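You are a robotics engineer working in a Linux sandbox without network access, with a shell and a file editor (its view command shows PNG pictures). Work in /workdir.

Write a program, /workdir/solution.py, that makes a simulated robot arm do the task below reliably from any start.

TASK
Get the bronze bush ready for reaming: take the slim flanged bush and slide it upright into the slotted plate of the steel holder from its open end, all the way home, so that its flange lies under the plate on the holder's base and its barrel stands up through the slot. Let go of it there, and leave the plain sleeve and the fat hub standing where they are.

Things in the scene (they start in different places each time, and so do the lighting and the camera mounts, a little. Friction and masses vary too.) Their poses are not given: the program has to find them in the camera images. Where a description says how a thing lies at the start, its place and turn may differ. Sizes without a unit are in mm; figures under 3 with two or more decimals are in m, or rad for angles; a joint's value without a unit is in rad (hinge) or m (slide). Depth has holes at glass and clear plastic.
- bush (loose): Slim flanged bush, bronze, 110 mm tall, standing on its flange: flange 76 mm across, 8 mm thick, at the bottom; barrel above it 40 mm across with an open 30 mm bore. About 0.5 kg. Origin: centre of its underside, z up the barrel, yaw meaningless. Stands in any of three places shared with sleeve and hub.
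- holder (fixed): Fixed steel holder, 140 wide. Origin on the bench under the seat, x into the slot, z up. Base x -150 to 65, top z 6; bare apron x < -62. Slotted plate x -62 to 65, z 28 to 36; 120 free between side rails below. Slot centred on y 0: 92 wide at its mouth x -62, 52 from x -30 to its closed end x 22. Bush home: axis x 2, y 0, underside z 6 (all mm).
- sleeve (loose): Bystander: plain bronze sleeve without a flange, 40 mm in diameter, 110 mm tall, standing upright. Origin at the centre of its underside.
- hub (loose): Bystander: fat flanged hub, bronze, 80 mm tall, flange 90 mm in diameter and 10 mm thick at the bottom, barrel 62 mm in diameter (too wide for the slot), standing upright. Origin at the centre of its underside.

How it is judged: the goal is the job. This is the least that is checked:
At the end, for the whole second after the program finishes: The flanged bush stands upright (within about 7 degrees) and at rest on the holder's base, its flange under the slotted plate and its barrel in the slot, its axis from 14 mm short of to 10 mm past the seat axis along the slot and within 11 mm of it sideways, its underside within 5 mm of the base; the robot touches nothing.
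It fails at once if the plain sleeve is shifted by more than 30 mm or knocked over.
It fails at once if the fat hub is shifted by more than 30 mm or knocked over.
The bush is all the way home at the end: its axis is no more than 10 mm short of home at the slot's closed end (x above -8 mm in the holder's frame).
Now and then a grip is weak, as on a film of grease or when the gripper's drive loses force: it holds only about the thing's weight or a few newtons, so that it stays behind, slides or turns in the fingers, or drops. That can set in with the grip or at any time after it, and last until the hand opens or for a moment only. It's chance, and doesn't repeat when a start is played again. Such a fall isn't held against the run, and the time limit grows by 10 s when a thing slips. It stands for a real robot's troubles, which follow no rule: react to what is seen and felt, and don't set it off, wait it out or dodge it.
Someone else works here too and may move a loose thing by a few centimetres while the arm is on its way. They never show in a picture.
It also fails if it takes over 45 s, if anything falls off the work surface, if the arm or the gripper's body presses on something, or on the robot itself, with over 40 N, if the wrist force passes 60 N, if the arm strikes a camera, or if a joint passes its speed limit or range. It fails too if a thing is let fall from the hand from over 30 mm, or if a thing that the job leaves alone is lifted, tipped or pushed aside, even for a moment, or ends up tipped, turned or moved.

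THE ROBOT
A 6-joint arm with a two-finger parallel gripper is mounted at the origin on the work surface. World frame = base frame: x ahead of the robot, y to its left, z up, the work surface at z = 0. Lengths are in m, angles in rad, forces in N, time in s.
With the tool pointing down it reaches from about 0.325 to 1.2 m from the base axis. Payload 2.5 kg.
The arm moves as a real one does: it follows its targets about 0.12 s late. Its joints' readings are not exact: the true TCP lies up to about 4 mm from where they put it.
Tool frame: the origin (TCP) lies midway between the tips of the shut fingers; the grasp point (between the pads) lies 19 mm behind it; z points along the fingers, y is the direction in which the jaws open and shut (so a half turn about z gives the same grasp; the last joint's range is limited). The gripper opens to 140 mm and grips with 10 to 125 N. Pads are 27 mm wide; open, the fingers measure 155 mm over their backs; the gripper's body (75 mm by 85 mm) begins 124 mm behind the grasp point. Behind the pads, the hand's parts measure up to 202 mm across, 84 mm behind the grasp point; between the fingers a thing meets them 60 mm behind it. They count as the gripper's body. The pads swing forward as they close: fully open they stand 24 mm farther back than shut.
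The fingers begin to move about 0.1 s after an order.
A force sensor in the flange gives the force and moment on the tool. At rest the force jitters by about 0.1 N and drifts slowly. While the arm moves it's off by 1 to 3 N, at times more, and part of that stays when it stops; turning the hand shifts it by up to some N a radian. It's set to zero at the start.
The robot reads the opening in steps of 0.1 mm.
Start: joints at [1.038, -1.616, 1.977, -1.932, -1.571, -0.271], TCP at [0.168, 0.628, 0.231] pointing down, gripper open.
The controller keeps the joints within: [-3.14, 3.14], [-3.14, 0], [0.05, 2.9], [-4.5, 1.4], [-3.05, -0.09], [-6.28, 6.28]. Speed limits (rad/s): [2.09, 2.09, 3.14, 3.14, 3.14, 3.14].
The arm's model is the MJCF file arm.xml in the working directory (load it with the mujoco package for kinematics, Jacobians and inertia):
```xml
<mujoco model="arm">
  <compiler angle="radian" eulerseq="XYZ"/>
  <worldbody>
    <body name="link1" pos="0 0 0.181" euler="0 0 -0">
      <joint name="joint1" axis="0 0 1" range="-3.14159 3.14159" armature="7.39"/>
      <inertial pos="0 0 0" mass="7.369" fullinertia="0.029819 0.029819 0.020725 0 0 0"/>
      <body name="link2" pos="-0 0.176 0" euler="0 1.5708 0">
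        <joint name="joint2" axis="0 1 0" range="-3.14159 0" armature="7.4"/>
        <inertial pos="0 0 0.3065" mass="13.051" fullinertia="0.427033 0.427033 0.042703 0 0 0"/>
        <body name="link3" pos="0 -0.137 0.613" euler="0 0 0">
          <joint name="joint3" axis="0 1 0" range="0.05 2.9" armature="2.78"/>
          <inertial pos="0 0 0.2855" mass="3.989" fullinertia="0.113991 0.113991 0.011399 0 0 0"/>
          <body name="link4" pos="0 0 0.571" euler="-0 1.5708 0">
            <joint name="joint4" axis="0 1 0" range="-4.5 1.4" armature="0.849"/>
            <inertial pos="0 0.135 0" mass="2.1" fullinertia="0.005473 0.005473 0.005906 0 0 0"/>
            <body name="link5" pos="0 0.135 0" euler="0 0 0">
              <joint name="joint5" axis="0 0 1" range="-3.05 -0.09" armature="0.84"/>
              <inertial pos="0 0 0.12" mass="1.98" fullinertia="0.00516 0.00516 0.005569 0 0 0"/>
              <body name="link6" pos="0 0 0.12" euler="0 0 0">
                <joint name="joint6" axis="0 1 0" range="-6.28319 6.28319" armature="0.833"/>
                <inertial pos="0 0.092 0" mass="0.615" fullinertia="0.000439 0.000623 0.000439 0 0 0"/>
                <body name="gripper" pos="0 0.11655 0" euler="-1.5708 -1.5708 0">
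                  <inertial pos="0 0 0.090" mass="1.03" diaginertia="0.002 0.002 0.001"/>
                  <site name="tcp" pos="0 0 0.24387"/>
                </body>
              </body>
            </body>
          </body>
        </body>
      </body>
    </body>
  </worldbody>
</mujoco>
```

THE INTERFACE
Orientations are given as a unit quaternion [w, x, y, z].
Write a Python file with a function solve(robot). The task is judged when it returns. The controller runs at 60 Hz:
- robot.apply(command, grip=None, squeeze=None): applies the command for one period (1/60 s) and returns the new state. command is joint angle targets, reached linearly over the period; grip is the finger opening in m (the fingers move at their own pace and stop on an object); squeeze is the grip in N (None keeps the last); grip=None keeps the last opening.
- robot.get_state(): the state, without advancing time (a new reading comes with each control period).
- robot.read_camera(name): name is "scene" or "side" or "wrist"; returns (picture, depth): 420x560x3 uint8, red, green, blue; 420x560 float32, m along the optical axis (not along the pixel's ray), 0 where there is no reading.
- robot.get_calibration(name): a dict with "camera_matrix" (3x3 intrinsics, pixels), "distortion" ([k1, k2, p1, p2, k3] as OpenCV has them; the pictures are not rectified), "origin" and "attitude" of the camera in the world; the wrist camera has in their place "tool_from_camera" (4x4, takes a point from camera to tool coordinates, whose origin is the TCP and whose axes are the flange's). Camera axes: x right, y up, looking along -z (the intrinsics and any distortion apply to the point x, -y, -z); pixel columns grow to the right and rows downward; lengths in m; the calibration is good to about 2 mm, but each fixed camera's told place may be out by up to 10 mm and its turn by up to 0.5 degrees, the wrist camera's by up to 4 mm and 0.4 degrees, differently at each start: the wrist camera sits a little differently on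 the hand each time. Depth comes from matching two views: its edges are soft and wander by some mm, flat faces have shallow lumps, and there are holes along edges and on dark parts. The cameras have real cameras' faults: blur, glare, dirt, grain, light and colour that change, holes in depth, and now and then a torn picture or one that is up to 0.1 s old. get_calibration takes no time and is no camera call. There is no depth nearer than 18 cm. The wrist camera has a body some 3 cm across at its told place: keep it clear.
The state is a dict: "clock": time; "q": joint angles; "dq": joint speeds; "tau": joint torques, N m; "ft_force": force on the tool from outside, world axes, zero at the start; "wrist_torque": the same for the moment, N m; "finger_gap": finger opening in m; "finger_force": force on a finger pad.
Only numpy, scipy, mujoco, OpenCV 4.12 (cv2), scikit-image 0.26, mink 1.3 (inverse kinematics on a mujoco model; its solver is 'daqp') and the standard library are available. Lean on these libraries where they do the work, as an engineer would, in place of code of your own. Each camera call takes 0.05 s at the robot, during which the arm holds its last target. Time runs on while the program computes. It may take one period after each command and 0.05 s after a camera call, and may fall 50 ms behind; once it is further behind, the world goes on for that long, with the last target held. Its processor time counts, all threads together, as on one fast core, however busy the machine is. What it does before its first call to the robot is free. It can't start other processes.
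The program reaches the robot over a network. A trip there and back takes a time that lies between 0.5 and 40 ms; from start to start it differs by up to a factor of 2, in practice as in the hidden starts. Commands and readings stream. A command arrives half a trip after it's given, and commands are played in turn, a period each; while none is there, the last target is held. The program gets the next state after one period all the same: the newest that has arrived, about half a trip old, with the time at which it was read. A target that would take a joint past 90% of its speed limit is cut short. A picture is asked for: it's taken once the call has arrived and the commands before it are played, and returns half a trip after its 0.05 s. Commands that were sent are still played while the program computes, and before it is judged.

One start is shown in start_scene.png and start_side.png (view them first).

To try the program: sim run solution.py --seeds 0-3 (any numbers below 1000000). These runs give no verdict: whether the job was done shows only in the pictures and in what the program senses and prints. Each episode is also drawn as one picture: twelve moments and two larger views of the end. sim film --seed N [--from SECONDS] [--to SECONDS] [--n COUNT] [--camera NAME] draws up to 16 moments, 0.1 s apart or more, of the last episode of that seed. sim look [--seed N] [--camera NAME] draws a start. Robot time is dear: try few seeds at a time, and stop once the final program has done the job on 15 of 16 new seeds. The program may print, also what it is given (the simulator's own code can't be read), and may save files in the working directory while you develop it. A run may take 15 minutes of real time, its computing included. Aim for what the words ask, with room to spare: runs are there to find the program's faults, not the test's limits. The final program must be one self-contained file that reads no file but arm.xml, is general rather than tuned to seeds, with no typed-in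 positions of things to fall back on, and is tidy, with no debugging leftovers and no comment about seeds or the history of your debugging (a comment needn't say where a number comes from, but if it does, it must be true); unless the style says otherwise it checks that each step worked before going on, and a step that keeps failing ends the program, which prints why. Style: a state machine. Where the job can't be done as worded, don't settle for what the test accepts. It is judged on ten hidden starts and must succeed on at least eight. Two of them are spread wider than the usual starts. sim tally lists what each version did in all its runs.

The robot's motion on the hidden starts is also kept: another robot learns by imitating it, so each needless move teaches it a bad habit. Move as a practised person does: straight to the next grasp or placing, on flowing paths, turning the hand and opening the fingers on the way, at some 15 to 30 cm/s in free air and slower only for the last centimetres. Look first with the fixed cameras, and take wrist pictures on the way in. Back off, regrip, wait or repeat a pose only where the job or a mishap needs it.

View /workdir/start_scene.png

View /workdir/start_side.png

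```bash
cd /workdir; ls -la; sim --help; sim run --help; sim film --help; sim look --help; nproc; python -c "import matplotlib; print(matplotlib.__version__)"
```

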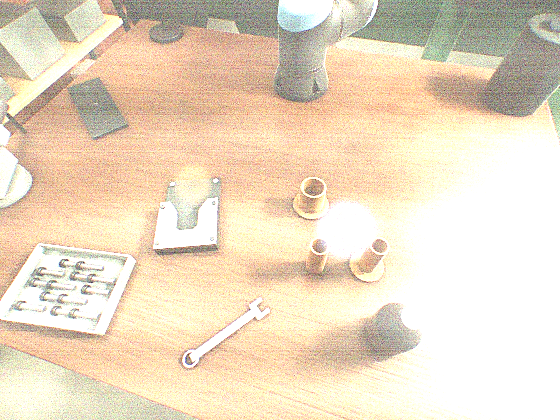

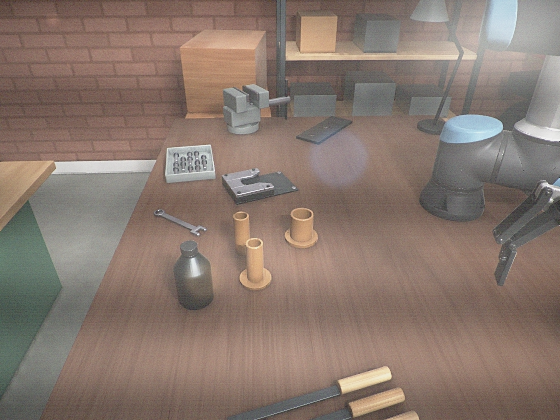

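```text
total 844
drwxr-xr-x  3 agent agent   4096 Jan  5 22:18 .
drwxr-xr-x 23 root  root    4096 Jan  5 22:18 ..
-rw-r--r--  1 agent agent   1916 Jan  1  1970 arm.xml
drwxr-xr-x  2 agent agent   4096 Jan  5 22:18 pics
-rw-r--r--  1 agent agent 432628 Jan  1  1970 start_scene.png
-rw-r--r--  1 agent agent 411994 Jan  1  1970 start_side.png
usage: sim [-h] {run,look,film,tally} ...

positional arguments:
  {run,look,film,tally}

options:
  -h, --help            show this help message and exit
usage: sim run [-h] [--seeds SEEDS] [--film] program

positional arguments:
  program

options:
  -h, --help     show this help message and exit
  --seeds SEEDS
  --film
usage: sim film [-h] [--seed SEED] [--from START] [--to STOP] [--n N]
                [--camera CAMERA]

options:
  -h, --help       show this help message and exit
  --seed SEED
  --from START
  --to STOP
  --n N
  --camera CAMERA
usage: sim look [-h] [--seed SEED] [--camera CAMERA]

options:
  -h, --help       show this help message and exit
  --seed SEED
  --camera CAMERA
4
Traceback (most recent call last):
  File "<string>", line 1, in <module>
    import matplotlib; print(matplotlib.__version__)
    ^^^^^^^^^^^^^^^^^
ModuleNotFoundError: No module named 'matplotlib'
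```

```bash
cd /workdir; mkdir -p data; cat > cap.py <<'E'
import pickle, time, os, numpy as np
def solve(robot):
    d={'state':robot.get_state()}
    for n in ('scene','side','wrist'):
        d[n]=dict(cal=robot.get_calibration(n),fr=[robot.read_camera(n) for _ in range(3 if n!='wrist' else 1)])
    k=len(os.listdir('data'))
    f='data/cap_%d.pkl'%(time.time_ns())
    pickle.dump(d,open(f,'wb')); print(f)
    if k<1:
        print(d['state'],robot.get_state())
        for n in ('scene','side','wrist'): print(d[n]['cal'])
E
time sim run cap.py --seeds 0-7; ls data pics
```

```text
seed 0: ran (1.81 s)
  peaks (forces smoothed over 0.04 s; joint_speed as a share of its limit): {'wrist_N': 0.03, 'joint_speed': 0.0}
  printed:
    data/cap_1799187734581171434.pkl
seed 1: ran (1.81 s)
  peaks (forces smoothed over 0.04 s; joint_speed as a share of its limit): {'wrist_N': 0.03, 'joint_speed': 0.0}
  printed:
    data/cap_1799187734705750546.pkl
seed 2: ran (1.8 s)
  peaks (forces smoothed over 0.04 s; joint_speed as a share of its limit): {'wrist_N': 0.03, 'joint_speed': 0.0}
  printed:
    data/cap_1799187734587981899.pkl
seed 3: ran (1.82 s)
  peaks (forces smoothed over 0.04 s; joint_speed as a share of its limit): {'wrist_N': 0.03, 'joint_speed': 0.0}
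  printed:
    data/cap_1799187734566829822.pkl
    {'clock': 0.0, 'q': array([ 1.0380022 , -1.61629862,  1.97739923, -1.9318996 , -1.57079342,
           -0.27100007]), 'dq': array([-0.0009841 ,  0.00147956,  0.00022147,  0.00147978, -0.00070044,
           -0.00147189]), 'tau': array([ 2.75223043e-04, -4.00700207e+01, -4.46793677e+01, -4.26583575e+00,
            2.25222209e-03, -1.38386167e-03]), 'ft_force': array([0., 0., 0.]), 'wrist_torque': array([-0.01131541,  0.0017723 ,  0.00862602]), 'finger_force': 0.0, 'finger_gap': 0.139955} {'clock': 0.5167, 'q': array([ 1.03800671, -1.61630604,  1.97739775, -1.93189859, -1.57080273,
           -0.27099908]), 'dq': array([ 0.00293299, -0.00050041,  0.00155303, -0.00378553, -0.00160931,
            0.00105048]), 'tau': array([ 1.14789020e-03, -4.00450930e+01, -4.46755332e+01, -4.26653713e+00,
           -7.67507905e-03, -5.93440239e-03]), 'ft_force': array([-0.2389029 , -0.0468078 , -0.40644729]), 'wrist_torque': array([-0.00857903, -0.01968199,  0.00159248]), 'finger_force': 0.0, 'finger_gap': 0.139955}
    {'camera_matrix': array([[288.32222222,   0.        , 279.5       ],
           [  0.        , 288.32222222, 209.5       ],
           [  0.        ,   0.        ,   1.        ]]), 'distortion': array([-0.0091,  0.0116,  0.    ,  0.    ,  0.    ]), 'origin': array([0.87647259, 0.20037194, 0.63087508]), 'attitude': array([0.5246092 , 0.1443081 , 0.2269568 , 0.80774437])}
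    {'camera_matrix': array([[404.2675    ,   0.        , 282.69666667],
           [  0.        , 404.39      , 211.36083333],
           [  0.        ,   0.        ,   1.        ]]), 'distortion': array([ 5.900e-03, -4.444e-02, -1.500e-04, -7.000e-05,  3.001e-02]), 'origin': array([0.59874478, 1.03747843, 0.66937463]), 'attitude': array([0.02374019, 0.01684027, 0.47038725, 0.88197996])}
    {'camera_matrix': array([[427.65333333,   0.        , 285.72416667],
           [  0.        , 427.65333333, 209.955     ],
           [  0.        ,   0.        ,   1.        ]]), 'distortion': array([0., 0., 0., 0., 0.]), 'tool_from_camera': array([[ 1.35538218e-03,  9.69686669e-01,  2.44347964e-01,
             8.18910647e-02],
           [ 9.99998815e-01, -1.13605588e-03, -1.03852853e-03,
             2.27862374e-02],
           [-7.29454325e-04,  2.44349083e-01, -9.69687060e-01,
            -2.23906992e-01],
           [ 0.00000000e+00,  0.00000000e+00,  0.00000000e+00,
             1.00000000e+00]])}
seed 4: ran (1.83 s)
  peaks (forces smoothed over 0.04 s; joint_speed as a share of its limit): {'wrist_N': 0.03, 'joint_speed': 0.0}
  printed:
    data/cap_1799187739064273588.pkl
seed 5: ran (1.84 s)
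  peaks (forces smoothed over 0.04 s; joint_speed as a share of its limit): {'wrist_N': 0.03, 'joint_speed': 0.0}
  printed:
    data/cap_1799187739010809537.pkl
seed 6: ran (1.82 s)
  peaks (forces smoothed over 0.04 s; joint_speed as a share of its limit): {'wrist_N': 0.03, 'joint_speed': 0.0}
  printed:
    data/cap_1799187739057182212.pkl
seed 7: ran (1.84 s)
  peaks (forces smoothed over 0.04 s; joint_speed as a share of its limit): {'wrist_N': 0.03, 'joint_speed': 0.0}
  printed:
    data/cap_1799187739140424531.pkl
8 run
data:
cap_1799187734566829822.pkl
cap_1799187734581171434.pkl
cap_1799187734587981899.pkl
cap_1799187734705750546.pkl
cap_1799187739010809537.pkl
cap_1799187739057182212.pkl
cap_1799187739064273588.pkl
cap_1799187739140424531.pkl

pics:

real	0m9.308s
user	0m0.022s
sys	0m0.004s
```

```bash
cd /workdir/data; mv cap_*581171434.pkl s0.pkl; mv cap_*705750546.pkl s1.pkl; mv cap_*587981899.pkl s2.pkl; mv cap_*566829822.pkl s3.pkl; mv cap_*064273588.pkl s4.pkl; mv cap_*010809537.pkl s5.pkl; mv cap_*057182212.pkl s6.pkl; mv cap_*140424531.pkl s7.pkl; cd ..
cat > viz.py <<'E'
import pickle,numpy as np,cv2
from scipy.spatial.transform import Rotation as R
def cloud(cal,dep):
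    v,u=np.mgrid[:420,:560]
    n=cv2.undistortPoints(np.stack([u,v],-1).reshape(-1,1,2).astype(np.float64),cal['camera_matrix'],cal['distortion']).reshape(-1,2)
    d=dep.ravel()
    P=np.c_[n[:,0]*d,-n[:,1]*d,-d]
    return (R.from_quat(cal['attitude'],scalar_first=True).apply(P)+cal['origin'])[d>0]
def hm(P,x0=0.1,x1=1.1,y0=-.6,y1=.7,res=.0025,zmax=.13):
    H=np.full((int((x1-x0)/res),int((y1-y0)/res)),-1.)
    i=((P[:,0]-x0)/res).astype(int);j=((P[:,1]-y0)/res).astype(int)
    m=(i>=0)&(j>=0)&(i<H.shape[0])&(j<H.shape[1])
    np.maximum.at(H,(i[m],j[m]),P[m,2])
    im=cv2.applyColorMap(np.clip((H+.01)/zmax*255,0,255).astype(np.uint8),cv2.COLORMAP_TURBO); im[H<-.5]=0
    return im
if __name__=='__main__':
    D=[pickle.load(open(f'data/s{i}.pkl','rb')) for i in range(8)]
    for n in('scene','side'):
        ims=[d[n]['fr'][0][0][...,::-1] for d in D]+[D[0]['wrist']['fr'][0][0][...,::-1]]
        cv2.imwrite(f'pics/{n}.png',np.vstack([np.hstack(ims[i:i+3]) for i in(0,3,6)]))
    cv2.imwrite('pics/hm.png',np.vstack([np.hstack([hm(cloud(d[n]['cal'],d[n]['fr'][0][1])) for d in D[:3]]) for n in('scene','side')]))
    for d in D: print(d['scene']['cal']['origin'],d['side']['cal']['origin'],d['wrist']['cal']['tool_from_camera'][:3,3],d['state']['q'].round(2))
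E
python viz.py
```

View /workdir/pics/scene.png

View /workdir/pics/side.png

View /workdir/pics/hm.png

```text
[0.88675312 0.1694316  0.64042977] [0.58216093 1.02374229 0.67314052] [ 0.08189132  0.02278492 -0.22390705] [ 1.04 -1.62  1.98 -1.93 -1.57 -0.27]
[0.87263442 0.19134806 0.63703698] [0.59875071 1.02076132 0.66944373] [ 0.08189131  0.02278509 -0.22390731] [ 1.04 -1.62  1.98 -1.93 -1.57 -0.27]
[0.85799243 0.19889255 0.63098991] [0.58485648 1.03413556 0.67827359] [ 0.08189072  0.02278873 -0.22390925] [ 1.04 -1.62  1.98 -1.93 -1.57 -0.27]
[0.87647259 0.20037194 0.63087508] [0.59874478 1.03747843 0.66937463] [ 0.08189106  0.02278624 -0.22390699] [ 1.04 -1.62  1.98 -1.93 -1.57 -0.27]
[0.90103902 0.18834846 0.63027616] [0.57613189 1.02947111 0.66934477] [ 0.08189154  0.02278386 -0.22390715] [ 1.04 -1.62  1.98 -1.93 -1.57 -0.27]
[0.90084529 0.19157836 0.63492011] [0.58566234 1.0198866  0.69001082] [ 0.0818907   0.02278876 -0.22390895] [ 1.04 -1.62  1.98 -1.93 -1.57 -0.27]
[0.88975009 0.20076061 0.64482306] [0.58204871 1.05121822 0.66284379] [ 0.08189126  0.02278523 -0.22390695] [ 1.04 -1.62  1.98 -1.93 -1.57 -0.27]
[0.85892165 0.18091473 0.61426709] [0.57454851 1.02065907 0.66871133] [ 0.0818915   0.02278375 -0.22390607] [ 1.04 -1.62  1.98 -1.93 -1.57 -0.27]
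```

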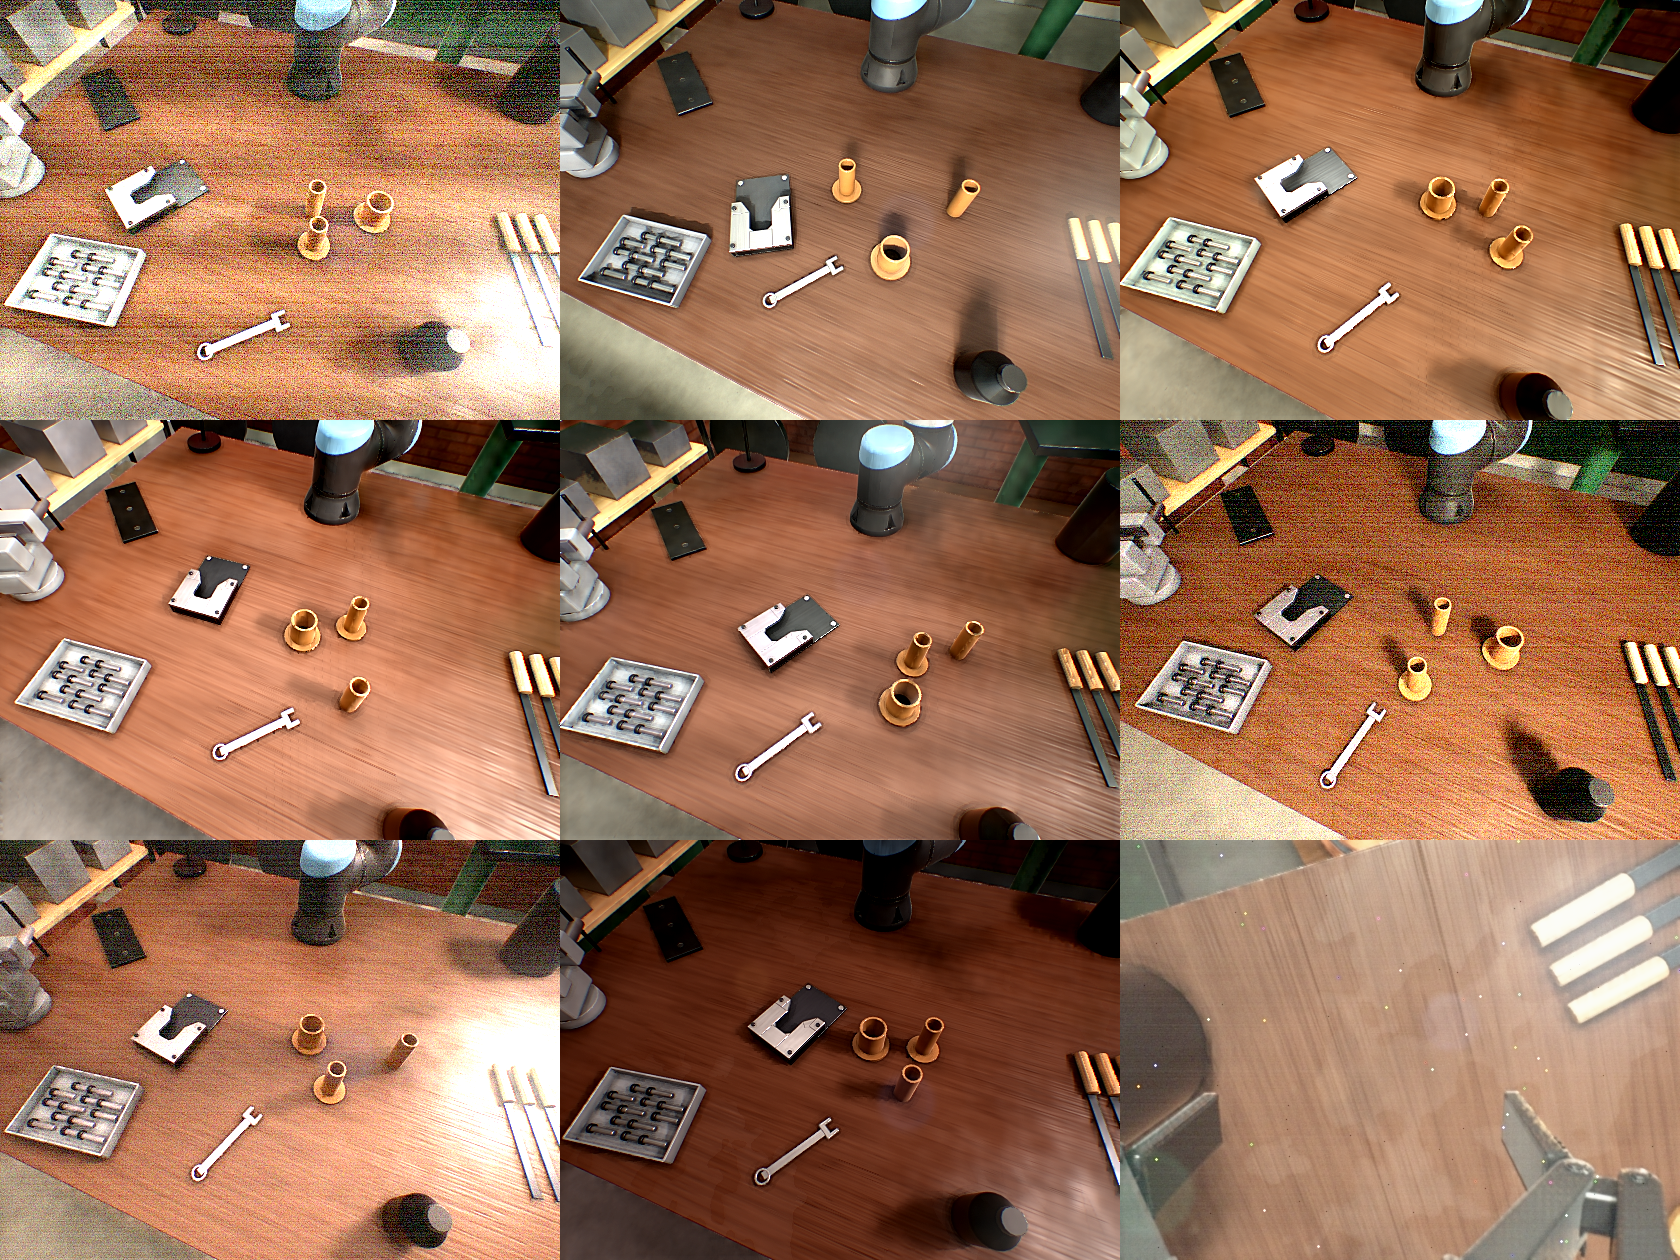

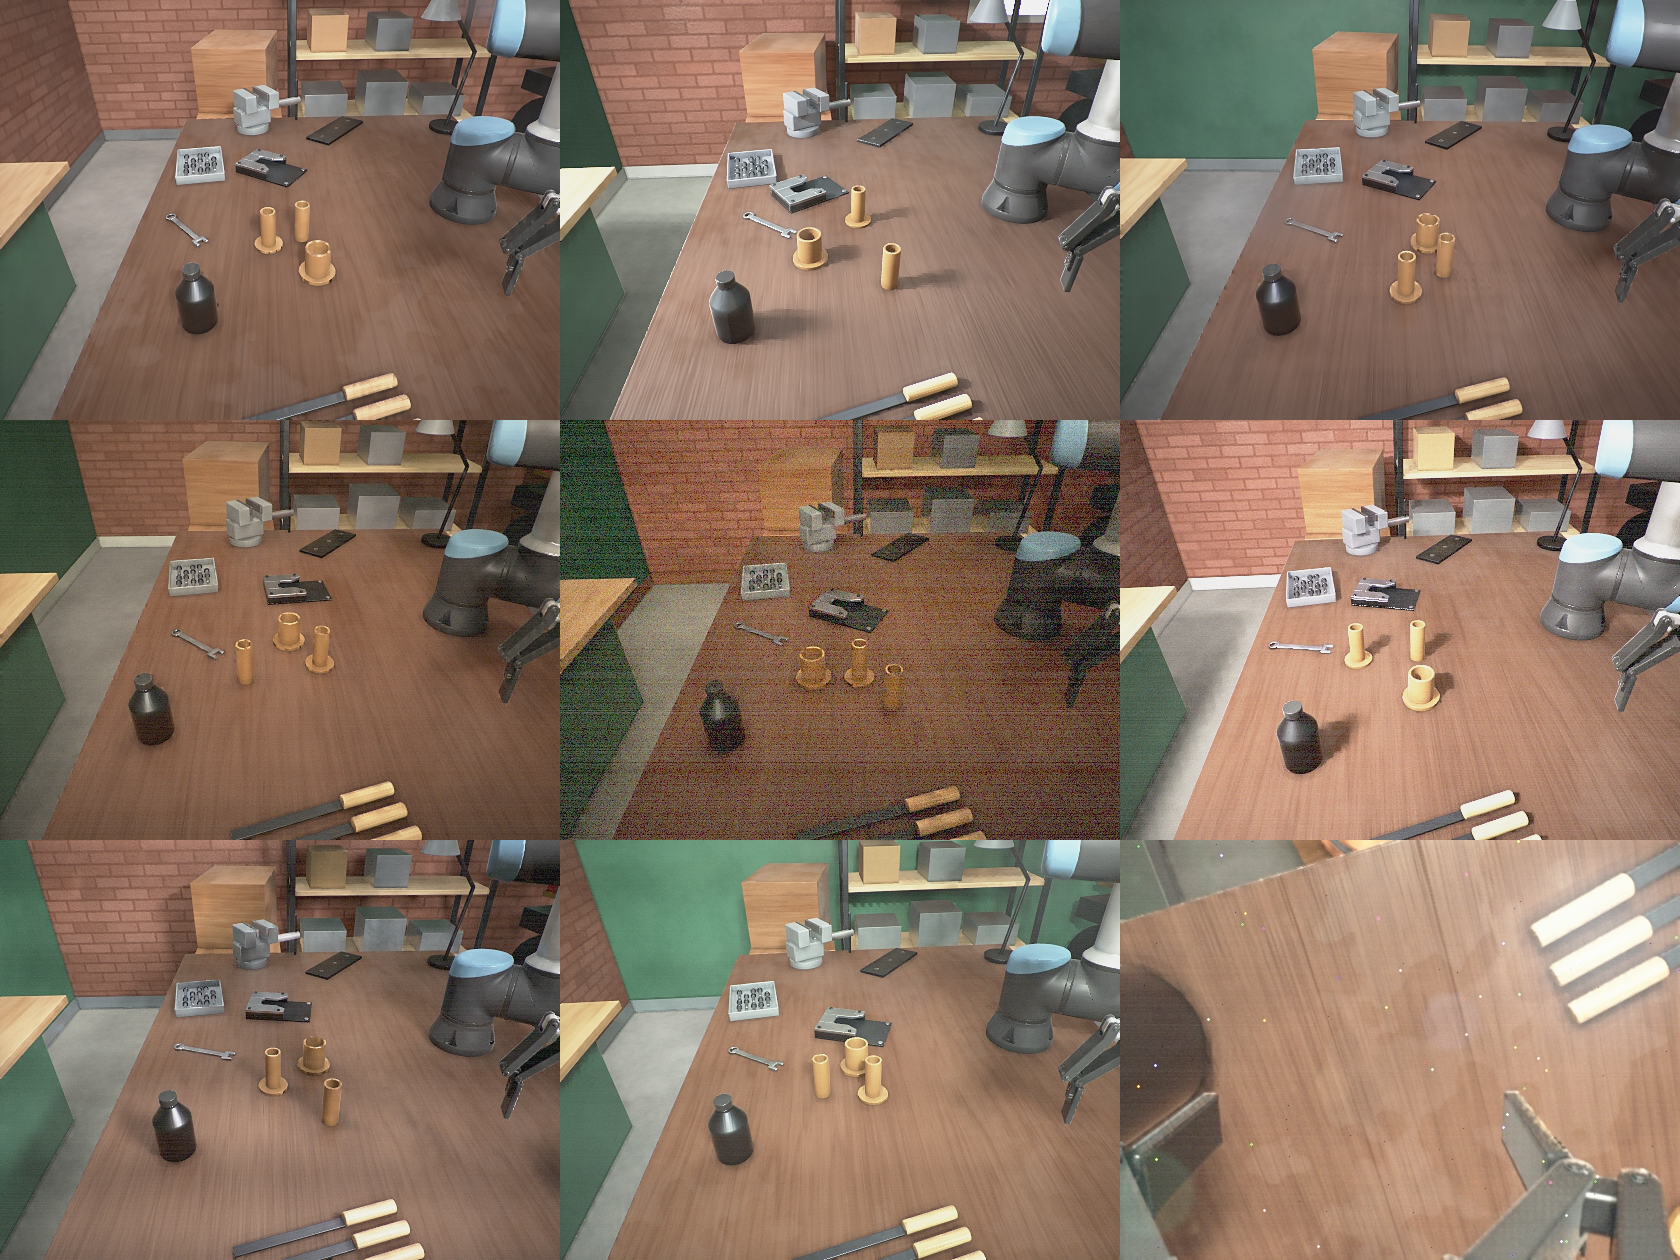

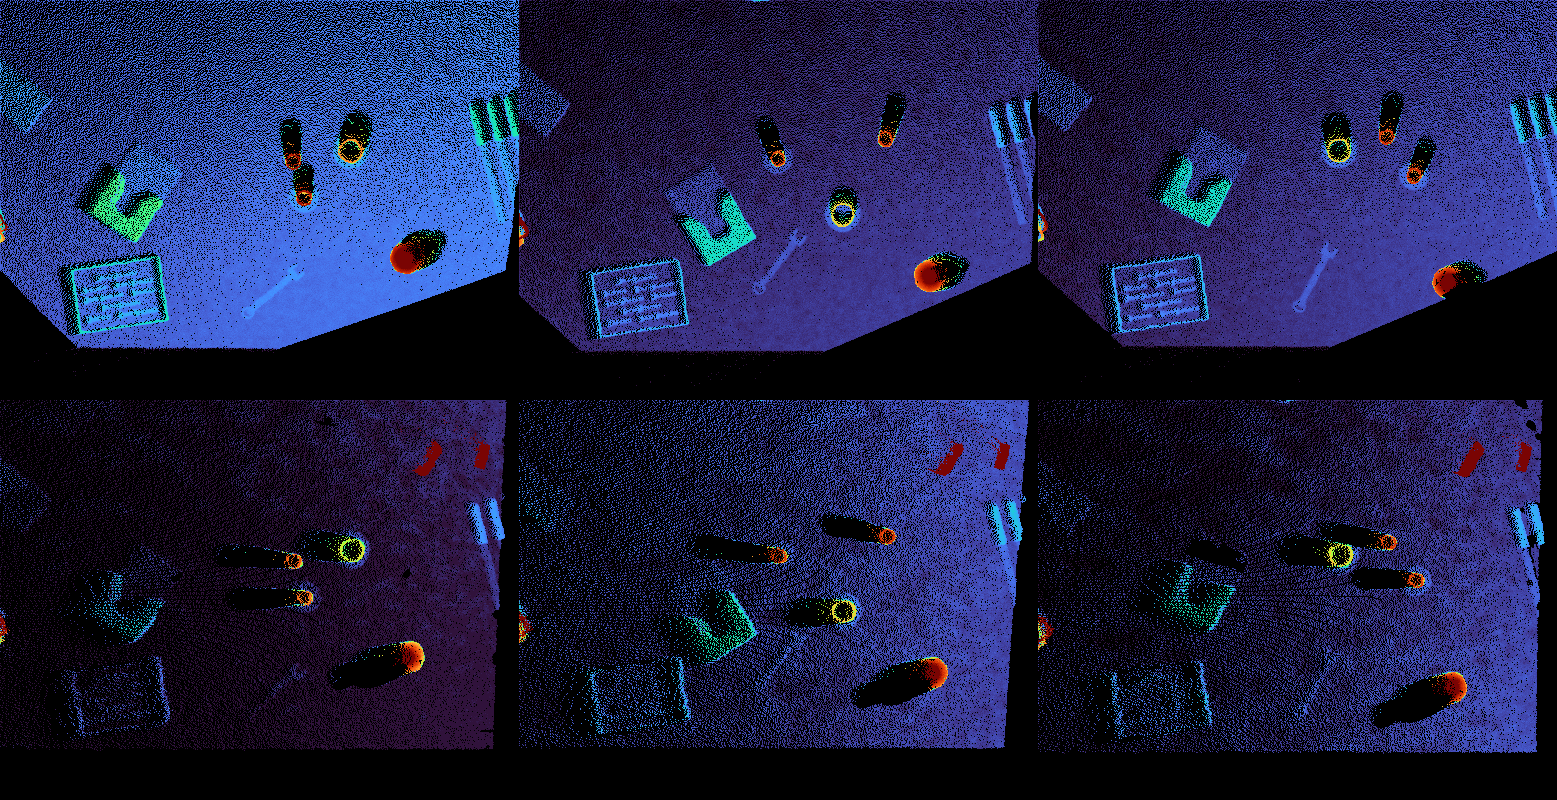

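```bash
cd /workdir; cat > v2.py <<'E'
from viz import *
import mujoco
def level(P):
    Q=P[(abs(P[:,2])<.03)&(P[:,0]>.2)&(P[:,0]<.9)&(abs(P[:,1])<.5)][::7]
    A=np.c_[Q[:,:2],np.ones(len(Q))]; m=np.ones(len(Q),bool)
    for t in(.01,.005,.003,.003):
        c=np.linalg.lstsq(A[m],Q[m,2],rcond=None)[0]; r=Q[:,2]-A@c; m=abs(r)<t
    print(c.round(4),r[m].std().round(5),m.mean().round(2))
    P=P.copy();P[:,2]-=P[:,:2]@c[:2]+c[2];return P
D=[pickle.load(open(f'data/s{i}.pkl','rb')) for i in range(8)]
rows=[]
for k in (0,4,7):
  r=[]
  for n in('scene','side'):
    d=D[k][n];dep=d['fr'][0][1];P=level(cloud(d['cal'],dep));Z=np.full(420*560,-1.);Z[dep.ravel()>0]=P[:,2];Z=Z.reshape(420,560)
    im=cv2.applyColorMap(np.clip((Z+.005)/.05*255,0,255).astype(np.uint8),cv2.COLORMAP_TURBO);im[dep==0]=255
    r.append(cv2.resize(im[130:320,90:420],None,fx=2.5,fy=2.5,interpolation=0))
    a,b=d['fr'][0][1],d['fr'][1][1];m=(a>0)&(b>0)&(abs(Z)<.003);print(' frame diff',np.std((a-b)[m]),np.median(abs(a-b)[m]))
  rows.append(np.hstack(r))
cv2.imwrite('pics/z.png',np.vstack(rows))
m=mujoco.MjModel.from_xml_path('arm.xml');d=mujoco.MjData(m);d.qpos[:]=D[0]['state']['q'];mujoco.mj_forward(m,d);print(d.site_xpos,d.site_xmat.reshape(3,3).round(3))
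E
python v2.py
```

View /workdir/pics/z.png

```text
[-0.0032  0.0059  0.0087] 0.00121 0.87
 frame diff 0.0020438705 0.0012359023
[-0.0069  0.0027 -0.0072] 0.00149 0.78
 frame diff 0.0037762614 0.0019224584
[-0.0034 -0.0008  0.0103] 0.00122 0.87
 frame diff 0.0020225705 0.0012425184
[-0.0029  0.0031 -0.0027] 0.00151 0.77
 frame diff 0.0039155977 0.001965344
[-0.0046  0.0017  0.0043] 0.00117 0.87
 frame diff 0.0019259312 0.0011975169
[-0.0001 -0.      0.0021] 0.00146 0.79
 frame diff 0.0037683682 0.0018975139
[[0.16824122 0.62785865 0.23120371]] [[ 0.259  0.966  0.   ]
 [ 0.966 -0.259 -0.   ]
 [-0.     0.    -1.   ]]
```

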